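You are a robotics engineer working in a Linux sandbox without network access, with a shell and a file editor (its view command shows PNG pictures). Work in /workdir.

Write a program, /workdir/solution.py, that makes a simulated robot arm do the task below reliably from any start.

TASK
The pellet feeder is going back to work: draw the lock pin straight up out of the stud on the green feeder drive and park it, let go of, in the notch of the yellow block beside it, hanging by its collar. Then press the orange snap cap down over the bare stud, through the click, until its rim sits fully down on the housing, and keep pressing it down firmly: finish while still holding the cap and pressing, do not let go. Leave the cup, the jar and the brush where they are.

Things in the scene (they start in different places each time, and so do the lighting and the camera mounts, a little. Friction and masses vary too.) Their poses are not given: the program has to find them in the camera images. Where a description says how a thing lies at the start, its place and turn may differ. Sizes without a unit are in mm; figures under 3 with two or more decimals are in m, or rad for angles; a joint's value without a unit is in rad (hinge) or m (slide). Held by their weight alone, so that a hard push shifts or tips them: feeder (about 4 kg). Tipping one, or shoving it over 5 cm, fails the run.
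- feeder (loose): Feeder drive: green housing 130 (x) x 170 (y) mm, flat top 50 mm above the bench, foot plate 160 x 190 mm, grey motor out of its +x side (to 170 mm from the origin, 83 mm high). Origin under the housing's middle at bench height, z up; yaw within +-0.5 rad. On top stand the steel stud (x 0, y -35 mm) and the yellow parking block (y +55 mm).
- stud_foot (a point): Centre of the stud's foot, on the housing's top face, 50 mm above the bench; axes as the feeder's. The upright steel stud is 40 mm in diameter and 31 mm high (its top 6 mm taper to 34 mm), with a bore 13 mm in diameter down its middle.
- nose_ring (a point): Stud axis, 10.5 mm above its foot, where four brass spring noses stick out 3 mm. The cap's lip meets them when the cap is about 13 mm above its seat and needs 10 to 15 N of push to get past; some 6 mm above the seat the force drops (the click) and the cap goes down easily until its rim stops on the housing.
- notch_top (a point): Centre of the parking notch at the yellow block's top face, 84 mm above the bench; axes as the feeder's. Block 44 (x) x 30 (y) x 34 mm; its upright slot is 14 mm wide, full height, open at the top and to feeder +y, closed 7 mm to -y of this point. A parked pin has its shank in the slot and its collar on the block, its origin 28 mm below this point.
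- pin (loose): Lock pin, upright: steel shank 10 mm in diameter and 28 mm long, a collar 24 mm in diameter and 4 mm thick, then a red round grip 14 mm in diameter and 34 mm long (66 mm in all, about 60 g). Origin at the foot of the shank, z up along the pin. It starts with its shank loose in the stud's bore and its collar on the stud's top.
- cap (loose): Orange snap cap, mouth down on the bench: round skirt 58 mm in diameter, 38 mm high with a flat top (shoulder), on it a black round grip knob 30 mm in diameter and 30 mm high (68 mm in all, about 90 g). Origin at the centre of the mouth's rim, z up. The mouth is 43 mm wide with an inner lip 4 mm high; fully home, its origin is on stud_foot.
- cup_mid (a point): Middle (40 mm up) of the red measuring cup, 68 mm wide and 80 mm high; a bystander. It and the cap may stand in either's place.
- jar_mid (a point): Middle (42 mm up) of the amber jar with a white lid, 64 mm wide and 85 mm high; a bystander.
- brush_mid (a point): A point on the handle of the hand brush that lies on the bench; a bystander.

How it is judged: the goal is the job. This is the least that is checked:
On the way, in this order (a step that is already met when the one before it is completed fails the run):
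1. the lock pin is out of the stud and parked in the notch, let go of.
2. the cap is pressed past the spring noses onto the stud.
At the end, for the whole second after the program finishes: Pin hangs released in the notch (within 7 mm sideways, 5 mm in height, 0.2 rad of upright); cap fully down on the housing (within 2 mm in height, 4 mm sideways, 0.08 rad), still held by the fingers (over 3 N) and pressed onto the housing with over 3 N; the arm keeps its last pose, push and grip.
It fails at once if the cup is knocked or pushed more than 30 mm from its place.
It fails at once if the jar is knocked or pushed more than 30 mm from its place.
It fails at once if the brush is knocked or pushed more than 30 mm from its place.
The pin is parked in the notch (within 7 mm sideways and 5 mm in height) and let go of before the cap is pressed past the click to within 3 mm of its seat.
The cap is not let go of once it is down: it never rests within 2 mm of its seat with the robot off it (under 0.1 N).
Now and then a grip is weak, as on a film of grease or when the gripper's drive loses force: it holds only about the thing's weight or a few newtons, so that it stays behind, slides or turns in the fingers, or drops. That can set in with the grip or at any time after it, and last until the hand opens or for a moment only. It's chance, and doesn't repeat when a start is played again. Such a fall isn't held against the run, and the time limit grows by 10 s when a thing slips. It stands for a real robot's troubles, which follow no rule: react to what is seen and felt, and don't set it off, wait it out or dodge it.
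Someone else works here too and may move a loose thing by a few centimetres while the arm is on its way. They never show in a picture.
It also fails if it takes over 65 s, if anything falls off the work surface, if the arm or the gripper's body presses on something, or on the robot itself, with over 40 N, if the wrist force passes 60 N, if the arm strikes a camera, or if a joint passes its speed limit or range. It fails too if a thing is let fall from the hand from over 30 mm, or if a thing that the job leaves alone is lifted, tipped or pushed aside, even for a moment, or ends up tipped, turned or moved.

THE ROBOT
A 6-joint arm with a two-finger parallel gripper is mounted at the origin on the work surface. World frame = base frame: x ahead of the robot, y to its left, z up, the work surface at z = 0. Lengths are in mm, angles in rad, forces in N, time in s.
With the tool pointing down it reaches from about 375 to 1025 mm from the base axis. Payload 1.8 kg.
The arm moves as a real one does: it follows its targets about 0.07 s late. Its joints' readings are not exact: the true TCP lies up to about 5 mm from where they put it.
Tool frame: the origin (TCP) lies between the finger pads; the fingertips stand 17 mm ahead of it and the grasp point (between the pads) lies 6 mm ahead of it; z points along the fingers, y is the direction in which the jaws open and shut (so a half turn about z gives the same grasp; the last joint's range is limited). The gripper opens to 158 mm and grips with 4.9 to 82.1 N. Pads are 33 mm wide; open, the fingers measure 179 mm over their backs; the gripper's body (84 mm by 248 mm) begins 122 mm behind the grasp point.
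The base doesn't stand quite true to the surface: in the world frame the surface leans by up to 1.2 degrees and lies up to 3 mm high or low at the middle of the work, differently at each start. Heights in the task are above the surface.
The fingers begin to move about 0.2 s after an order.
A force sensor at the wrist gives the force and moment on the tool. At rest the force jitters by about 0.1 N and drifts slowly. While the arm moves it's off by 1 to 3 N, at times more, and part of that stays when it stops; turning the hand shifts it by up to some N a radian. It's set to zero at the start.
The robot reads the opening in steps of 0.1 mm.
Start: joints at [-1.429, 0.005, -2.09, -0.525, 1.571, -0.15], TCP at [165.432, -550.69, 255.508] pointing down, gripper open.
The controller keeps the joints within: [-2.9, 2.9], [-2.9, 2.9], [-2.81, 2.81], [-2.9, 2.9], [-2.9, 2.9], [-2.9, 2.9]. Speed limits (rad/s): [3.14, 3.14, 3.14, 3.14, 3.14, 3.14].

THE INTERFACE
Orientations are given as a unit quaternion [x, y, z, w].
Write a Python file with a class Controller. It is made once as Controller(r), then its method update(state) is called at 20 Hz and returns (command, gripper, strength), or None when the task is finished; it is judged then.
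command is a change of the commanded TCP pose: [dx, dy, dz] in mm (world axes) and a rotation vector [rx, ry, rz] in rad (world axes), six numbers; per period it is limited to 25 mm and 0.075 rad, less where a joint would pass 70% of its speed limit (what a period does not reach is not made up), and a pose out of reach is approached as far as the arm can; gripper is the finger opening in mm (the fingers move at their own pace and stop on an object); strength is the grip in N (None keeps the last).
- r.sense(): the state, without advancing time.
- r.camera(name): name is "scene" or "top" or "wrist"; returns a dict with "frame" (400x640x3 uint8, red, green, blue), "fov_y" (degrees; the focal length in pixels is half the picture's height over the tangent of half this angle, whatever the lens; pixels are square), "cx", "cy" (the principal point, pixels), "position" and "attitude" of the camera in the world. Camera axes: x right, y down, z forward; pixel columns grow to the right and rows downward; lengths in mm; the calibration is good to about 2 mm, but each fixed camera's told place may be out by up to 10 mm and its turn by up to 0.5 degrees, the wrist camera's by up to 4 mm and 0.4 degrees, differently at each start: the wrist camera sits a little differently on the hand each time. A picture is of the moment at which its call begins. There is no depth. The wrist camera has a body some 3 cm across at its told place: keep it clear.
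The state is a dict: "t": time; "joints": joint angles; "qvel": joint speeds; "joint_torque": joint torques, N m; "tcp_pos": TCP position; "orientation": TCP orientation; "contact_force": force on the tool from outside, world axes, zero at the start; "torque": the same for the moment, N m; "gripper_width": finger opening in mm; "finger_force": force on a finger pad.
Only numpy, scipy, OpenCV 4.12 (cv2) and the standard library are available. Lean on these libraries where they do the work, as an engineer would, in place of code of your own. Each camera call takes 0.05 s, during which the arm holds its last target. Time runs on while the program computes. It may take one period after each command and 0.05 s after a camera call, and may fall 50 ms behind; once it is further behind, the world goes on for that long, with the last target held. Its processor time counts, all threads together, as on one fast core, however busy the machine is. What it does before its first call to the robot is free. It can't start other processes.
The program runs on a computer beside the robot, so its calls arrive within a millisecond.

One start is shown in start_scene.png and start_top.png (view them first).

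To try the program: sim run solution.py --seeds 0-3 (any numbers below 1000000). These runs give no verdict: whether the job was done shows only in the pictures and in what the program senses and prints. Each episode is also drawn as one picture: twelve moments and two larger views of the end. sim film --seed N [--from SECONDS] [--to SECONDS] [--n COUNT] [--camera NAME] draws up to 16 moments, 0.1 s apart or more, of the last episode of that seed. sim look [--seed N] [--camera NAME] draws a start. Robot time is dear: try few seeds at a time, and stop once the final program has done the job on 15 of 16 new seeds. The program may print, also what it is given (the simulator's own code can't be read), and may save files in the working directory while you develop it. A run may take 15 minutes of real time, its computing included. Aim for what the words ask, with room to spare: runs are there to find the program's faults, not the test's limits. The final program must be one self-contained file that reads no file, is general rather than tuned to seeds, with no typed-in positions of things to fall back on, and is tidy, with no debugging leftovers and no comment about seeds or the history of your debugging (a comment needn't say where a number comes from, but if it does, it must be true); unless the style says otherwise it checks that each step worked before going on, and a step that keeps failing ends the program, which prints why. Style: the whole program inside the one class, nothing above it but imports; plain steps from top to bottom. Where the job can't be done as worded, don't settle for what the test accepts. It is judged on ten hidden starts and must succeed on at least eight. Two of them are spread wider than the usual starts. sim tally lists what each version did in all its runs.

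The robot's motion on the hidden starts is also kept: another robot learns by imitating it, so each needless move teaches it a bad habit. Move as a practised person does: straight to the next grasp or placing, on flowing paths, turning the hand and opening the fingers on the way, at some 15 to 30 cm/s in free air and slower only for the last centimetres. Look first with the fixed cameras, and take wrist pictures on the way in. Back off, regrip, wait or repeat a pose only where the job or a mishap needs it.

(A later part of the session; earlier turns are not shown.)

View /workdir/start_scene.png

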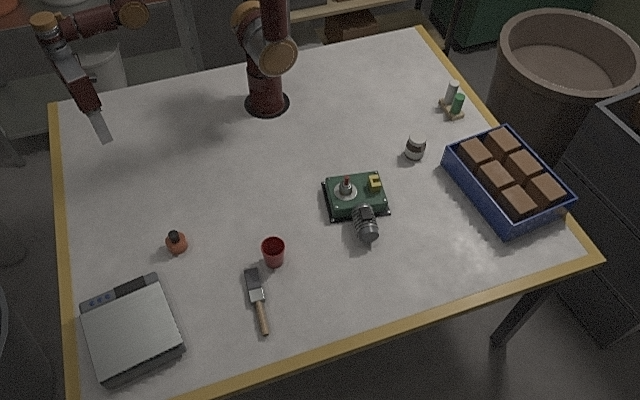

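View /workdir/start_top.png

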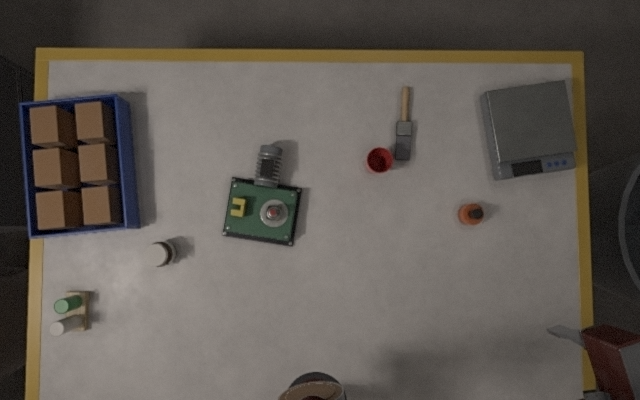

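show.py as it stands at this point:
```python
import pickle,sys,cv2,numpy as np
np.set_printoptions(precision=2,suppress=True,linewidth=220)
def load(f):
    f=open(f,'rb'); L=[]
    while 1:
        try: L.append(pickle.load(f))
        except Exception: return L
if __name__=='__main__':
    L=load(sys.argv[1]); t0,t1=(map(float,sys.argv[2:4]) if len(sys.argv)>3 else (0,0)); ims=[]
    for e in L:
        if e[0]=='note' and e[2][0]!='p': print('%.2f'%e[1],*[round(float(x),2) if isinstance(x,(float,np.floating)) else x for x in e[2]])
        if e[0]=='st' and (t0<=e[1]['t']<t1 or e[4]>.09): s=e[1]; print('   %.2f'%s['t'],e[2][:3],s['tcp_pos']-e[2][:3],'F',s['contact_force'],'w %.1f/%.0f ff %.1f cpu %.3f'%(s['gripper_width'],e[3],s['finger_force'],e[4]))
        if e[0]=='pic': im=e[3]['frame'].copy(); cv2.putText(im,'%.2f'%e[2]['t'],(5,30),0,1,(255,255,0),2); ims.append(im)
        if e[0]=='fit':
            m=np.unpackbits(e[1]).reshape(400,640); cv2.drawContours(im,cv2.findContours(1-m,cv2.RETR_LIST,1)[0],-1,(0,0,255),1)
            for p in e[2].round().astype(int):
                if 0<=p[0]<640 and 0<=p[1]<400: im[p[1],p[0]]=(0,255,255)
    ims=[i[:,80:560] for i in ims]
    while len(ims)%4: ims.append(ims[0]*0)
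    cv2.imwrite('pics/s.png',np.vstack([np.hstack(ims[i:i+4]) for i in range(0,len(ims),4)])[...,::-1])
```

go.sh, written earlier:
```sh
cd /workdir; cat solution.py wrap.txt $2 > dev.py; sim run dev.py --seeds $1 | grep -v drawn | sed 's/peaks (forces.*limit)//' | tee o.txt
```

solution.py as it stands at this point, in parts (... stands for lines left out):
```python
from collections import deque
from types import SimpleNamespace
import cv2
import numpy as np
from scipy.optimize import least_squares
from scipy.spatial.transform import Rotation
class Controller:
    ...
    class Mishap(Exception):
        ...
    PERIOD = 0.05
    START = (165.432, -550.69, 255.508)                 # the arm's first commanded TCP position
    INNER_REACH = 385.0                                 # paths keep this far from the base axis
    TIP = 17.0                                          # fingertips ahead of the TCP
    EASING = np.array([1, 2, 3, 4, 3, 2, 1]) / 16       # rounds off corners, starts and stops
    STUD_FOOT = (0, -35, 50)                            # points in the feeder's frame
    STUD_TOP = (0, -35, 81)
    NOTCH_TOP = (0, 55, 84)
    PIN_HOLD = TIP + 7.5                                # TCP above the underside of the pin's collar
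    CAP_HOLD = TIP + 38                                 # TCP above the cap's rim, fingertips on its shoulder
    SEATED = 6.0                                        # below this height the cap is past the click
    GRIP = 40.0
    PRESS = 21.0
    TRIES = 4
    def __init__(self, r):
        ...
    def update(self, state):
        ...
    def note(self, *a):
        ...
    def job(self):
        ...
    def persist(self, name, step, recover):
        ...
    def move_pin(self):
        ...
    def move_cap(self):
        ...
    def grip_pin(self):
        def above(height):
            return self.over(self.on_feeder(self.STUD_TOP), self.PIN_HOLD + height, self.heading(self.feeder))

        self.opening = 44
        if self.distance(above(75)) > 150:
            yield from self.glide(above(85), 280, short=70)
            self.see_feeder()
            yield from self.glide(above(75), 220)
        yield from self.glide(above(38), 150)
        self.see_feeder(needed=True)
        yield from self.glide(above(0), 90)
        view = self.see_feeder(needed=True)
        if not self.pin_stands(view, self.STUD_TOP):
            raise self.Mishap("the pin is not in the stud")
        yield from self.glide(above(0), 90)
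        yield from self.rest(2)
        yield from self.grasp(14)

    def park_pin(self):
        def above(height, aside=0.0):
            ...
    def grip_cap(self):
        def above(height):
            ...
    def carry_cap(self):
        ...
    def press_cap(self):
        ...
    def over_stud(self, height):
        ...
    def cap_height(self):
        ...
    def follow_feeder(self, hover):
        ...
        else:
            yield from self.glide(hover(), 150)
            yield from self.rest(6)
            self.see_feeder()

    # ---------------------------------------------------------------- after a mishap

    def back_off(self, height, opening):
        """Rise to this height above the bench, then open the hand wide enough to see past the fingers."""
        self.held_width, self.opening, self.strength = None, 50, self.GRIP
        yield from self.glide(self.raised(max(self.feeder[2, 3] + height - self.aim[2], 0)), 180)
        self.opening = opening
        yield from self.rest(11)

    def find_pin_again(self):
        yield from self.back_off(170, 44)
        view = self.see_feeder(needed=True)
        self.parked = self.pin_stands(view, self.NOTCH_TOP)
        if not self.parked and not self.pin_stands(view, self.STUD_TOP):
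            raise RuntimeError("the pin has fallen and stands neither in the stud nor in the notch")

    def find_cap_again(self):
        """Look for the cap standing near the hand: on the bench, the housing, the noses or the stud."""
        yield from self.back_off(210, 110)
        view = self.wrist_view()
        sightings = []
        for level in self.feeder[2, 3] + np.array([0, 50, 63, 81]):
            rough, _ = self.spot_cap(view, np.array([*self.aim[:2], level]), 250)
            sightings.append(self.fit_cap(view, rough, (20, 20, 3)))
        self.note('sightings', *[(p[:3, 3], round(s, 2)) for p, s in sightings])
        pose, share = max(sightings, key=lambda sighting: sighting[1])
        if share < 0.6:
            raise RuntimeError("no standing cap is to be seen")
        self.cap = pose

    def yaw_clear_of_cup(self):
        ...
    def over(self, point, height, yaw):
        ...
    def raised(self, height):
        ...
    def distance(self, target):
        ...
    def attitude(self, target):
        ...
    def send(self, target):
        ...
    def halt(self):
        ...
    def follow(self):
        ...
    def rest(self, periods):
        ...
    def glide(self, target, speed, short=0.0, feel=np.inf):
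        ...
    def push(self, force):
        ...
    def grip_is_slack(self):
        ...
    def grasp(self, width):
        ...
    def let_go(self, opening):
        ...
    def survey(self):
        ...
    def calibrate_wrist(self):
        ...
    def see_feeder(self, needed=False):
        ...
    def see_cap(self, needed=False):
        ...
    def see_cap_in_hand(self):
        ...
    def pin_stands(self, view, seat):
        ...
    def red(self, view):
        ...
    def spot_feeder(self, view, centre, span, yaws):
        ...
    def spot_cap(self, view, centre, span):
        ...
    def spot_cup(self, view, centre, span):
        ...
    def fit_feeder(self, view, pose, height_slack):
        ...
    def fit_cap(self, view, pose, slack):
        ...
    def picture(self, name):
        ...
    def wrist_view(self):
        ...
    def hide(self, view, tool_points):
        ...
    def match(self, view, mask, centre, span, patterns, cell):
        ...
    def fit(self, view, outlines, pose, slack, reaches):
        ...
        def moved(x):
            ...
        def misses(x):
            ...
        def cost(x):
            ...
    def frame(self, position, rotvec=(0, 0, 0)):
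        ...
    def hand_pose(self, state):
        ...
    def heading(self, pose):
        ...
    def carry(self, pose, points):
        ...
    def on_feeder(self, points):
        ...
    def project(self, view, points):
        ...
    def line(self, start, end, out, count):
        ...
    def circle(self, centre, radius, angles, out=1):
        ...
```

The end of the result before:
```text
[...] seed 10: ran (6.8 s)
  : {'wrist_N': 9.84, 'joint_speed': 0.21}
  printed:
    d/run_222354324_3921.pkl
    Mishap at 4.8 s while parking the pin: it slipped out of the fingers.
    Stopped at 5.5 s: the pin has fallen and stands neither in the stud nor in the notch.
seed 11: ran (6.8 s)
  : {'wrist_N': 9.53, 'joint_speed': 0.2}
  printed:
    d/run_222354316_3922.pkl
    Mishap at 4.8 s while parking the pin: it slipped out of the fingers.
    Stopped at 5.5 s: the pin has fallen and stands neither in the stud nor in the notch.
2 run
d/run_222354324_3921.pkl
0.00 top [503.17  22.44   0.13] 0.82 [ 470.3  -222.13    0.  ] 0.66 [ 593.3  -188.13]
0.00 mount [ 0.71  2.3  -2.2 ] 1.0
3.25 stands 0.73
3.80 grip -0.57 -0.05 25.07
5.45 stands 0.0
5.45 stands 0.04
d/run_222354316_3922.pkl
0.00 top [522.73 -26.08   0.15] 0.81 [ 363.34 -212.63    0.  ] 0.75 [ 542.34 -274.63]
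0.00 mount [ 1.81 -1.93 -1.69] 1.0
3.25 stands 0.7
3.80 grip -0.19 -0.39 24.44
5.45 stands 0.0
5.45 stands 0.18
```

```bash
cd /workdir; python3 show.py d/run_222354316_3922.pkl 3.5 5.5 | cut -c1-140
```

View /workdir/pics/s.png

```text
0.00 top [522.73 -26.08   0.15] 0.81 [ 363.34 -212.63    0.  ] 0.75 [ 542.34 -274.63]
0.00 mount [ 1.81 -1.93 -1.69] 1.0
2.05 feeder [530.4  -59.52  83.9 ] [550.63  28.17  87.14] -13.02 [-0.82  0.03] 0.83 0.83
2.70 feeder [528.81 -58.34  79.38] [549.36  29.3   81.89] -13.24 [-1.47  0.67] 0.72 0.67
3.25 feeder [527.79 -58.2   78.42] [548.51  29.4   80.85] -13.35 [-1.36  0.69] 0.68 0.75
3.25 stands 0.7
   3.50 [527.99 -58.23 103.23] [ 1.49 -1.14  3.57] F [ 0.41 -1.51  0.59] w 44.0/0 ff 0.0 cpu 0.000
   3.55 [527.86 -58.21 102.98] [-0.01  0.07  0.68] F [-0.31  0.69 -0.16] w 44.0/0 ff 0.0 cpu 0.000
   3.60 [527.79 -58.2  102.92] [-0.64  0.04 -0.47] F [-0.14  0.04 -0.66] w 44.0/0 ff 0.0 cpu 0.000
   3.65 [527.79 -58.2  102.92] [-0.2  -0.37 -0.31] F [ 0.35 -0.09  0.06] w 44.0/0 ff 0.0 cpu 0.000
   3.70 [527.79 -58.2  102.92] [ 0.41 -0.13  0.23] F [0.26 0.71 0.71] w 37.5/0 ff 0.0 cpu 0.000
   3.75 [527.79 -58.2  102.92] [ 0.43 -0.25  0.22] F [0.62 0.41 0.11] w 25.4/0 ff 0.0 cpu 0.000
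3.80 grip -0.19 -0.39 24.44
   3.80 [527.79 -58.2  103.08] [ 0.09 -0.4  -0.22] F [-0.03 -0.15  0.32] w 13.2/0 ff 40.5 cpu 0.000
   3.85 [527.79 -58.2  103.54] [ 0.28 -0.09 -0.55] F [ 1.15  0.59 -0.13] w 13.1/0 ff 40.0 cpu 0.000
   3.90 [527.79 -58.2  104.48] [ 0.26 -0.23 -1.49] F [ 0.78  0.24 -0.55] w 13.1/0 ff 40.0 cpu 0.000
   3.95 [527.79 -58.2  106.04] [ 0.11 -0.36 -3.18] F [ 0.2   0.11 -0.1 ] w 13.1/0 ff 40.0 cpu 0.000
   4.00 [527.79 -58.2  108.04] [ 0.2  -0.11 -5.07] F [ 1.11  0.49 -0.66] w 13.1/0 ff 40.0 cpu 0.000
   4.05 [527.79 -58.2  110.51] [-0.27 -0.16 -6.87] F [ 0.61  0.17 -0.49] w 15.5/0 ff 0.0 cpu 0.000
   4.10 [527.79 -58.2  113.48] [-1.11  0.13 -8.38] F [ 0.83 -0.66 -0.61] w 16.4/0 ff 0.0 cpu 0.000
   4.15 [527.79 -58.2  116.98] [ -2.33   0.64 -10.11] F [-0.23 -0.07 -0.84] w 16.8/0 ff 0.0 cpu 0.000
   4.20 [527.79 -58.2  121.26] [ -3.33   0.75 -11.97] F [-0.89  0.13 -2.07] w 16.9/0 ff 0.0 cpu 0.000
   4.25 [527.79 -58.2  126.14] [ -3.     0.71 -12.93] F [-0.16  1.08 -1.67] w 17.0/0 ff 0.0 cpu 0.000
   4.30 [527.79 -58.2  131.42] [ -2.13   0.49 -13.15] F [ 0.06  0.44 -2.44] w 17.0/0 ff 0.0 cpu 0.000
   4.35 [527.79 -58.2  136.92] [ -1.37   0.22 -13.03] F [ 1.68 -0.43 -0.48] w 17.0/0 ff 0.0 cpu 0.000
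   4.40 [527.79 -58.2  142.36] [ -0.88   0.15 -12.66] F [1.09 0.44 0.15] w 17.0/0 ff 0.0 cpu 0.000
   4.45 [527.94 -57.69 147.38] [ -0.89  -0.39 -11.98] F [0.19 0.68 0.21] w 17.0/0 ff 0.0 cpu 0.000
   4.50 [528.38 -56.16 151.66] [ -1.3   -1.96 -10.63] F [-0.   -0.66  0.06] w 17.0/0 ff 0.0 cpu 0.000
   4.55 [529.26 -53.1  154.83] [-1.9  -4.69 -8.39] F [-0.72  0.05  0.19] w 17.0/0 ff 0.0 cpu 0.000
   4.60 [530.72 -47.99 156.67] [-2.73 -8.57 -5.41] F [-0.57 -0.09  0.76] w 17.0/0 ff 0.0 cpu 0.000
   4.65 [532.62 -41.35 157.54] [ -3.56 -12.68  -2.5 ] F [-0.27 -1.14  0.76] w 17.0/0 ff 0.0 cpu 0.000
   4.70 [534.81 -33.69 157.77] [ -4.14 -15.83  -0.33] F [-0.51 -1.35  0.31] w 17.0/0 ff 0.0 cpu 0.000
   4.75 [537.15 -25.52 157.72] [ -4.69 -17.33   0.66] F [ 0.79  0.14 -0.84] w 10.5/0 ff 0.0 cpu 0.000
   4.80 [537.15 -25.52 158.28] [-3.08 -9.65  0.87] F [-0.83 -0.2  -0.24] w 3.7/50 ff 0.0 cpu 0.000
   4.85 [537.15 -25.52 159.44] [-0.12 -0.93  0.84] F [1.88 2.67 0.67] w 1.3/50 ff 0.0 cpu 0.000
   4.90 [537.15 -25.52 161.19] [ 1.09  3.63 -0.48] F [1.45 5.65 0.32] w 0.5/44 ff 0.0 cpu 0.000
   4.95 [537.15 -25.52 163.54] [ 0.17  1.11 -3.09] F [ 0.4  -2.44  0.03] w 0.5/44 ff 0.0 cpu 0.000
   5.00 [537.15 -25.52 165.35] [-0.42  1.99 -5.54] F [ 1.44 -1.56 -0.71] w 0.5/44 ff 0.0 cpu 0.000
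   5.05 [537.15 -25.52 166.57] [-1.66  3.01 -6.31] F [-0.74  1.1  -1.32] w 7.0/44 ff 0.0 cpu 0.000
   5.10 [537.15 -25.52 167.2 ] [-1.31  1.77 -4.69] F [-0.72 -0.67  0.15] w 19.0/44 ff 0.0 cpu 0.000
   5.15 [537.15 -25.52 167.23] [-0.04  1.79 -2.04] F [0.38 0.61 1.17] w 32.8/44 ff 0.0 cpu 0.000
   5.20 [537.15 -25.52 167.23] [ 0.62  2.   -0.39] F [0.88 1.05 0.75] w 40.0/44 ff 0.0 cpu 0.000
   5.25 [537.15 -25.52 167.23] [ 0.52  1.39 -0.09] F [ 0.66 -0.67  0.53] w 42.7/44 ff 0.0 cpu 0.000
   5.30 [537.15 -25.52 167.23] [ 0.03  1.64 -0.52] F [ 0.24 -0.03 -0.22] w 43.5/44 ff 0.0 cpu 0.000
   5.35 [537.15 -25.52 167.23] [-0.13  1.84 -0.66] F [ 0.19  0.74 -0.4 ] w 43.8/44 ff 0.0 cpu 0.000
   5.40 [537.15 -25.52 167.23] [ 0.13  1.44 -0.37] F [ 0.63 -0.32  0.42] w 43.9/44 ff 0.0 cpu 0.000
5.45 feeder [528.85 -58.36  80.2 ] [552.81  28.49  83.02] -12.91 [-0.94  0.38] 0.7 0.82
5.45 stands 0.0
5.45 stands 0.18
   5.45 [537.15 -25.52 167.23] [ 0.16  1.64 -0.35] F [0.69 0.24 0.24] w 43.9/44 ff 0.0 cpu 0.020
```

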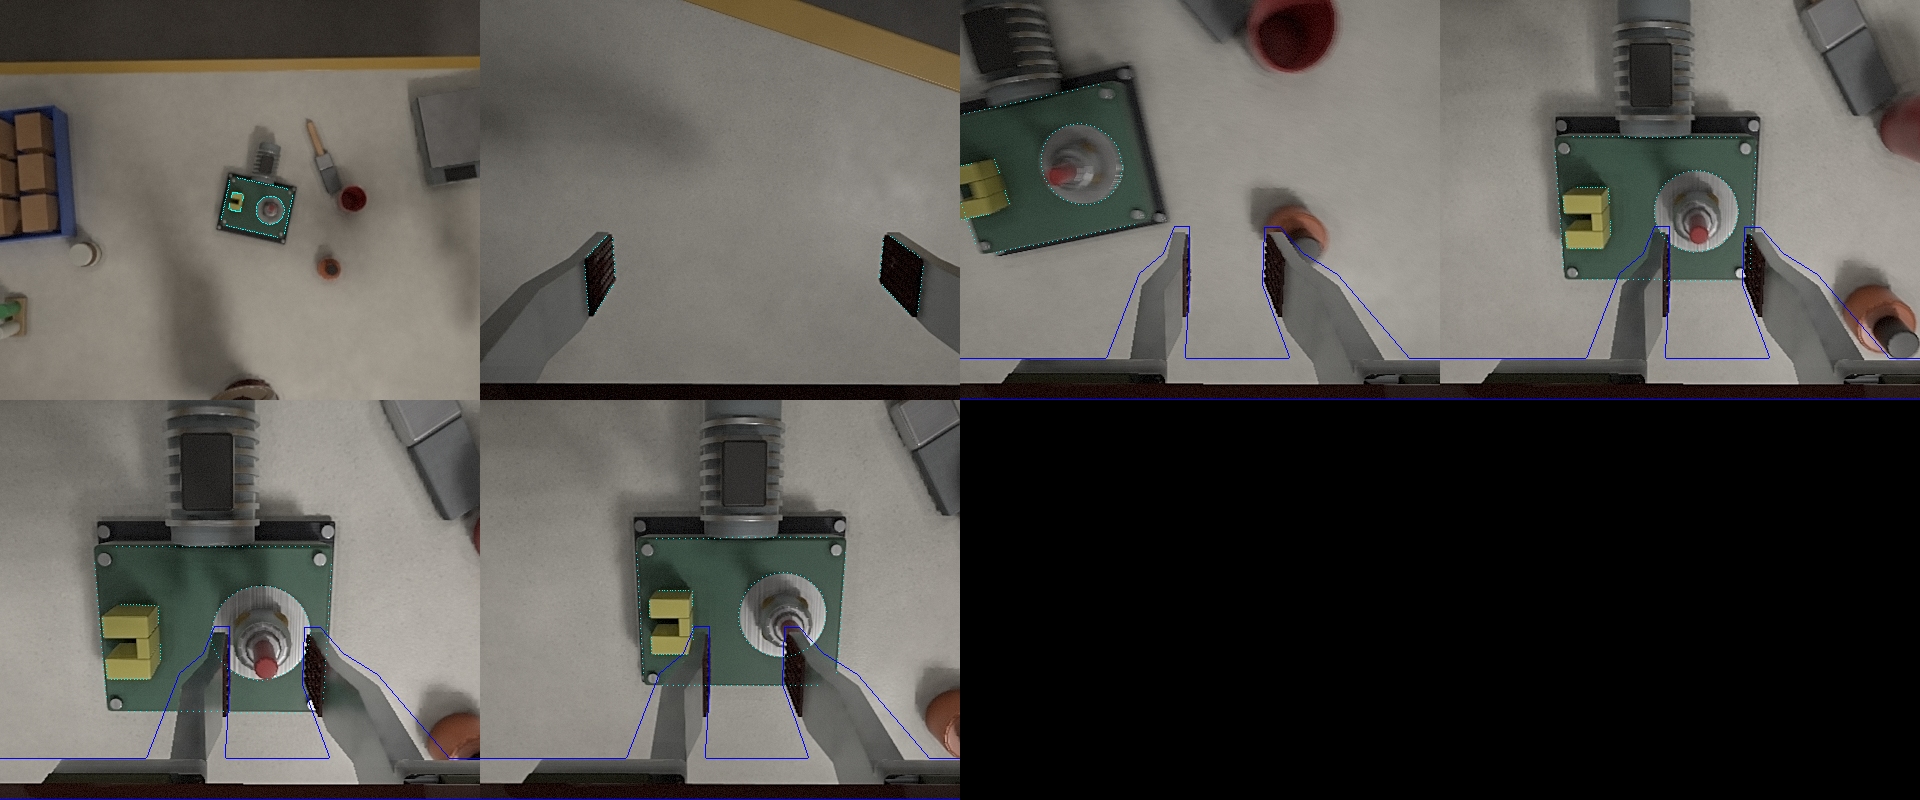

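```bash
cd /workdir; python3 - <<'E'
s=open('/workdir/solution.py').read()
def rep(a,b):
    global s
    assert a in s,a
    s=s.replace(a,b)
def between(a,b,new):
    global s
    i=s.index(a); j=s.index(b,i); s=s[:i]+new+s[j:]
between("    def back_off","        view = self.see_feeder(needed=True)\n        self.parked",'''    def back_off(self, height):
        """Open the hand and rise to at least this height above the bench."""
        self.held_width, self.opening, self.strength = None, 50, self.GRIP
        yield from self.glide(self.raised(max(self.feeder[2, 3] + height - self.aim[2], 0)), 180)

    def find_pin_again(self):
        yield from self.back_off(160)
        self.see_feeder()
        yield from self.glide(self.over(self.on_feeder(self.STUD_TOP), 80, self.heading(self.feeder)), 150)
        yield from self.rest(8)
''')
rep('''        yield from self.back_off(210, 110)
''','''        yield from self.back_off(210)
        self.opening = 120                                  # to see past the fingers
        yield from self.rest(12)
''')
open('/workdir/solution.py','w').write(s)
E
bash go.sh 10-11 inj1.txt; for f in $(grep -o 'd/run.*pkl' o.txt); do echo $f; python3 show.py $f | grep -vE 'feeder'; done
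```

```text
seed 10: ran (26.9 s)
  : {'wrist_N': 19.06, 'joint_speed': 0.27}
  printed:
    d/run_222376744_5207.pkl
    Mishap at 4.8 s while parking the pin: it slipped out of the fingers.
    Mishap at 16.5 s while fitting the cap: it slipped out of the fingers.
    Pin parked, cap home and held down at 25.6 s.
seed 11: ran (27.2 s)
  : {'wrist_N': 23.03, 'joint_speed': 0.31}
  printed:
    d/run_222376751_5206.pkl
    Mishap at 4.8 s while parking the pin: it slipped out of the fingers.
    Mishap at 16.9 s while fitting the cap: it slipped out of the fingers.
    Pin parked, cap home and held down at 25.9 s.
2 run
d/run_222376744_5207.pkl
0.00 top [503.17  22.44   0.13] 0.82 [ 470.3  -222.13    0.  ] 0.66 [ 593.3  -188.13]
0.00 mount [ 0.71  2.3  -2.2 ] 1.0
3.25 stands 0.73
3.80 grip -0.57 -0.05 25.07
5.55 stands 0.0
5.55 stands 0.73
6.25 stands 0.73
6.80 grip 0.32 -0.1 24.18
8.90 pin down [ 0.57 -0.27 28.14] True
10.00 pin down [ 2.79 -0.34 28.39] True
11.95 pin down [-1.68  1.    0.55] True
12.55 stands 0.63
13.80 cap [ 472.31 -224.5    -0.76] 0.66 1.05
14.15 cap [ 473.83 -224.38    2.91] 0.66 1.04
14.55 cap [ 473.89 -224.56    2.36] 0.52 1.06
15.30 cap touch [ 1.68 -0.9   0.35]
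15.65 cap in hand -0.97 0.87
17.40 sightings (array([ 473.28, -223.81,    3.19]), np.float64(1.0)) (array([ 486.7 , -227.51,   52.25]), np.float64(0.49)) (array([ 489.36, -225.13,   58.78]), np.float64(0.57)) (array([ 494.3 , -223.05,   78.5 ]), np.float64(0.37))
17.75 cap [ 473.42 -223.74    2.89] 0.77 1.0
18.10 cap [ 472.96 -223.84    2.04] 0.65 1.03
18.55 cap [ 473.09 -223.72    1.47] 0.52 1.12
19.20 cap touch [ 0.68 -0.58  1.33]
19.55 cap in hand -0.59 0.82
25.60 seat 1.65 [-2.89  0.4  18.46] 40.9
d/run_222376751_5206.pkl
0.00 top [522.73 -26.08   0.15] 0.81 [ 363.34 -212.63    0.  ] 0.75 [ 542.34 -274.63]
0.00 mount [ 1.81 -1.93 -1.69] 1.0
3.25 stands 0.7
3.80 grip -0.19 -0.39 24.44
5.55 stands 0.0
5.55 stands 0.74
6.25 stands 0.73
6.80 grip 0.44 0.18 23.88
8.95 pin down [ 2.08 -0.53 27.64] True
10.15 pin down [ 4.62 -0.79 27.99] True
12.15 pin down [-2.11  0.62 -0.01] True
12.75 stands 0.71
14.00 cap [ 374.33 -216.22    2.67] 0.57 0.93
14.35 cap [ 375.57 -216.03    1.99] 0.55 1.02
14.80 cap [ 374.38 -216.24   -0.83] 0.45 0.98
15.65 cap touch [ 1.68 -0.72  0.3 ]
16.00 cap in hand -1.37 0.74
17.75 sightings (array([ 372.22, -213.88,    1.4 ]), np.float64(0.99)) (array([ 385.63, -213.34,   42.82]), np.float64(0.66)) (array([ 390.54, -213.87,   58.16]), np.float64(0.59)) (array([ 389.69, -219.17,   79.18]), np.float64(0.29))
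18.10 cap [ 372.93 -213.78    1.65] 0.63 0.99
18.45 cap [ 373.75 -214.26    1.37] 0.53 1.03
18.90 cap [ 372.62 -214.3    -0.59] 0.43 1.0
19.70 cap touch [ 1.29 -0.69  0.03]
20.05 cap in hand -1.53 0.77
25.90 seat 0.76 [-4.82  2.61 22.31] 40.25
```

```bash
cd /workdir; cat > inj2.txt <<'E'

_B2 = Controller
class Controller(_B2):
    ev = {}
    def update(self, st):
        c = super().update(st)
        if c is None: return c
        cmd, g, f = c; ev = self.ev
        if self.held_width == 30 and 'drop' not in ev:
            d = np.hypot(*(st['tcp_pos']-self.on_feeder(self.STUD_FOOT))[:2])
            if COND: ev['drop'] = st['t']
        if 'drop' in ev and st['t'] - ev['drop'] < DUR: g = 36
        elif 'drop' in ev and st['t'] - ev['drop'] < DUR+.05 and self.held_width: self.held_width = 99
        return cmd, g, f
E
sed 's/COND/d < 260/; s/DUR/.25/g' inj2.txt > a.txt; bash go.sh 12 a.txt;  python3 show.py $(grep -o 'd/run.*pkl' o.txt) | tail -9
sed 's/COND/d < 12/; s/DUR/.25/g' inj2.txt > a.txt; bash go.sh 16 a.txt;  python3 show.py $(grep -o 'd/run.*pkl' o.txt) | tail -9
cat > a.txt <<'E'

_B2 = Controller
class Controller(_B2):
    n = 0
    def see_cap_in_hand(self):
        super().see_cap_in_hand(); self.n += 1
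        if self.n == 1: self.cap_off_centre += 8
E
bash go.sh 14 a.txt;  python3 show.py $(grep -o 'd/run.*pkl' o.txt) | tail -7
```

```text
seed 12: ran (16.15 s)
  : {'wrist_N': 9.31, 'joint_speed': 0.24}
  printed:
    d/run_222414062_8585.pkl
    Mishap at 13.9 s while fitting the cap: it slipped out of the fingers.
    Stopped at 14.8 s: no standing cap is to be seen.
1 run
5.80 feeder [583.22 163.96  83.74] [611.94 249.19  88.31] -18.68 [-1.21 -0.64] 0.7 0.95
7.50 pin down [0.95 0.63 0.13] True
8.10 stands 0.64
10.25 cap [ 403.18 -268.39    0.71] 0.54 0.86
10.60 cap [ 403.04 -268.89   -1.68] 0.75 1.01
11.10 cap [ 404.24 -268.83    1.18] 0.5 0.96
11.45 cap touch [-0.8  -0.32  3.1 ]
11.80 cap in hand 1.6 0.77
14.80 sightings (array([389.53, 139.  ,   0.72]), np.float64(0.42)) (array([430.63, -90.08,  51.58]), np.float64(0.0)) (array([433.18, -88.74,  64.59]), np.float64(0.0)) (array([442.18, -85.74,  82.59]), np.float64(0.0))
seed 16: ran (20.7 s)
  : {'wrist_N': 20.97, 'joint_speed': 0.19}; upsets: ['cap was moved 20 mm at 1.6 s']
  printed:
    d/run_222426634_9473.pkl
    Mishap at 13.2 s while fitting the cap: it slipped out of the fingers.
    Pin parked, cap home and held down at 19.4 s.
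1 run
12.85 feeder [567.68 -32.23  85.26] [582.44  56.57  87.75] -9.46 [-0.76  0.45] 0.61 0.88
14.20 sightings (array([546.44, -20.25,   0.75]), np.float64(0.43)) (array([566.02, -23.33,  51.51]), np.float64(0.56)) (array([569.46, -26.04,  71.4 ]), np.float64(0.65)) (array([571.22, -25.69,  77.24]), np.float64(0.63))
14.30 cap [569.63 -26.15  71.8 ] 0.68 0.64
14.65 cap [569.95 -25.4   73.87] 0.67 0.64
15.10 cap [569.84 -25.88  71.79] 0.53 0.61
16.05 cap touch [ 1.78 -1.18 -1.48]
16.40 cap in hand 0.33 0.62
17.05 feeder [567.59 -31.44  85.63] [582.18  57.4   87.44] -9.34 [-0.42  0.84] 0.58 0.95
19.40 seat 5.65 [-5.49  2.9  17.34] 39.78
seed 14: ran (18.05 s)
  : {'wrist_N': 17.0, 'joint_speed': 0.21}
  printed:
    d/run_222443287_10622.pkl
    Pin parked, cap home and held down at 16.8 s.
1 run
9.70 cap [ 514.49 -117.79    4.08] 0.57 1.48
10.05 cap [ 514.94 -117.73    5.7 ] 0.62 1.02
10.50 cap [ 514.86 -117.54    5.49] 0.49 0.87
11.35 cap touch [ 1.15 -0.75 -2.35]
11.70 cap in hand -1.1 0.5
13.75 feeder [691.27 125.5   84.01] [660.37 210.06  85.83] 20.05 [-1.4   0.28] 0.69 0.75
16.75 seat 1.63 [-4.94  1.28 16.91] 43.08
```

```bash
cd /workdir; python3 show.py d/run_222426634_9473.pkl 17.3 20 | awk 'NR%2' | tail -22; python3 - <<'E'
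import cv2,glob,os
from show import *
a=[e[3]['frame'] for e in load('d/run_222414062_8585.pkl') if e[0]=='pic'][-1][...,::-1]
P=[e[3]['frame'][...,::-1] for e in load('d/run_222426634_9473.pkl') if e[0]=='pic']
f=lambda n:cv2.imread(max(glob.glob(f'pics/film_*_{n}.png'),key=os.path.getmtime))[675:1075,:640]
cv2.imwrite('pics/z.png',np.vstack([np.hstack([a,f(12)]),np.hstack([P[-6],P[-3]]),np.hstack([P[-2],f(16)])]))
E
```

View /workdir/pics/z.png

```text
   17.30 [567.38 -31.89 157.89] [1.46 2.13 7.45] F [ 1.31 -0.33 -0.82] w 29.7/0 ff 39.3 cpu 0.000
   17.40 [567.38 -31.89 152.57] [-0.05  1.97  6.64] F [ 0.04  1.83 -2.04] w 29.7/0 ff 39.3 cpu 0.001
   17.50 [567.38 -31.89 147.07] [0.17 0.81 6.61] F [ 1.11  0.83 -1.4 ] w 29.7/0 ff 39.3 cpu 0.000
   17.60 [567.38 -31.89 141.57] [-0.06  0.5   5.96] F [ 0.62  1.54 -2.18] w 29.7/0 ff 39.3 cpu 0.001
   17.70 [567.38 -31.89 136.07] [-0.1   0.18  5.73] F [ 1.13  1.44 -1.87] w 29.7/0 ff 39.3 cpu 0.000
   17.80 [567.38 -31.89 130.71] [0.26 0.76 5.75] F [ 0.93  2.28 -1.21] w 29.6/0 ff 39.3 cpu 0.000
   17.90 [567.38 -31.86 128.71] [0.04 0.72 2.14] F [ 1.19  1.84 -1.54] w 29.6/0 ff 39.2 cpu 0.000
   18.00 [567.38 -31.76 126.71] [-0.18  1.19  1.53] F [-0.71  3.   -0.1 ] w 29.6/0 ff 39.2 cpu 0.000
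   18.10 [567.38 -31.53 124.71] [0.81 1.19 2.69] F [-1.06  4.18  2.13] w 29.6/0 ff 39.1 cpu 0.000
   18.20 [567.36 -31.17 122.83] [1.19 1.31 3.02] F [-1.87  5.86  5.89] w 29.6/0 ff 39.1 cpu 0.001
   18.30 [567.34 -30.79 121.26] [2.27 0.41 3.83] F [-1.95  5.6   8.52] w 29.4/0 ff 39.3 cpu 0.000
   18.40 [567.2  -30.44 120.01] [ 2.86 -0.5   4.12] F [-3.08  5.14 11.83] w 29.4/0 ff 39.5 cpu 0.000
   18.50 [567.03 -30.11 118.8 ] [ 3.23 -1.13  4.44] F [-3.08  5.03 11.01] w 29.4/0 ff 39.6 cpu 0.000
   18.60 [567.   -29.84 117.09] [ 2.29 -1.28  4.05] F [1.2  3.89 3.01] w 29.4/0 ff 39.6 cpu 0.001
   18.70 [567.29 -29.67 115.09] [ 0.56 -1.31  2.5 ] F [ 5.88  3.19 -6.14] w 29.3/0 ff 39.6 cpu 0.000
   18.80 [567.43 -29.52 113.09] [ 0.68 -1.95  2.66] F [ 3.32  3.01 -2.8 ] w 29.4/0 ff 39.6 cpu 0.000
   18.90 [567.43 -29.45 111.09] [ 0.71 -2.78  2.89] F [0.   2.53 2.96] w 29.3/0 ff 39.6 cpu 0.000
   19.00 [567.4  -29.36 109.67] [ 2.24 -3.28  4.02] F [-2.13  2.48 10.98] w 29.3/0 ff 39.5 cpu 0.000
   19.10 [567.23 -29.26 108.68] [ 3.62 -3.65  4.82] F [-4.39  2.59 15.48] w 29.3/0 ff 39.6 cpu 0.000
   19.20 [566.83 -29.18 108.21] [ 4.38 -3.96  5.03] F [-5.39  2.32 19.29] w 29.3/0 ff 39.8 cpu 0.000
   19.30 [566.41 -29.09 107.83] [ 4.83 -4.07  5.38] F [-5.71  2.7  19.81] w 29.3/0 ff 39.8 cpu 0.000
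19.40 seat 5.65 [-5.49  2.9  17.34] 39.78
```

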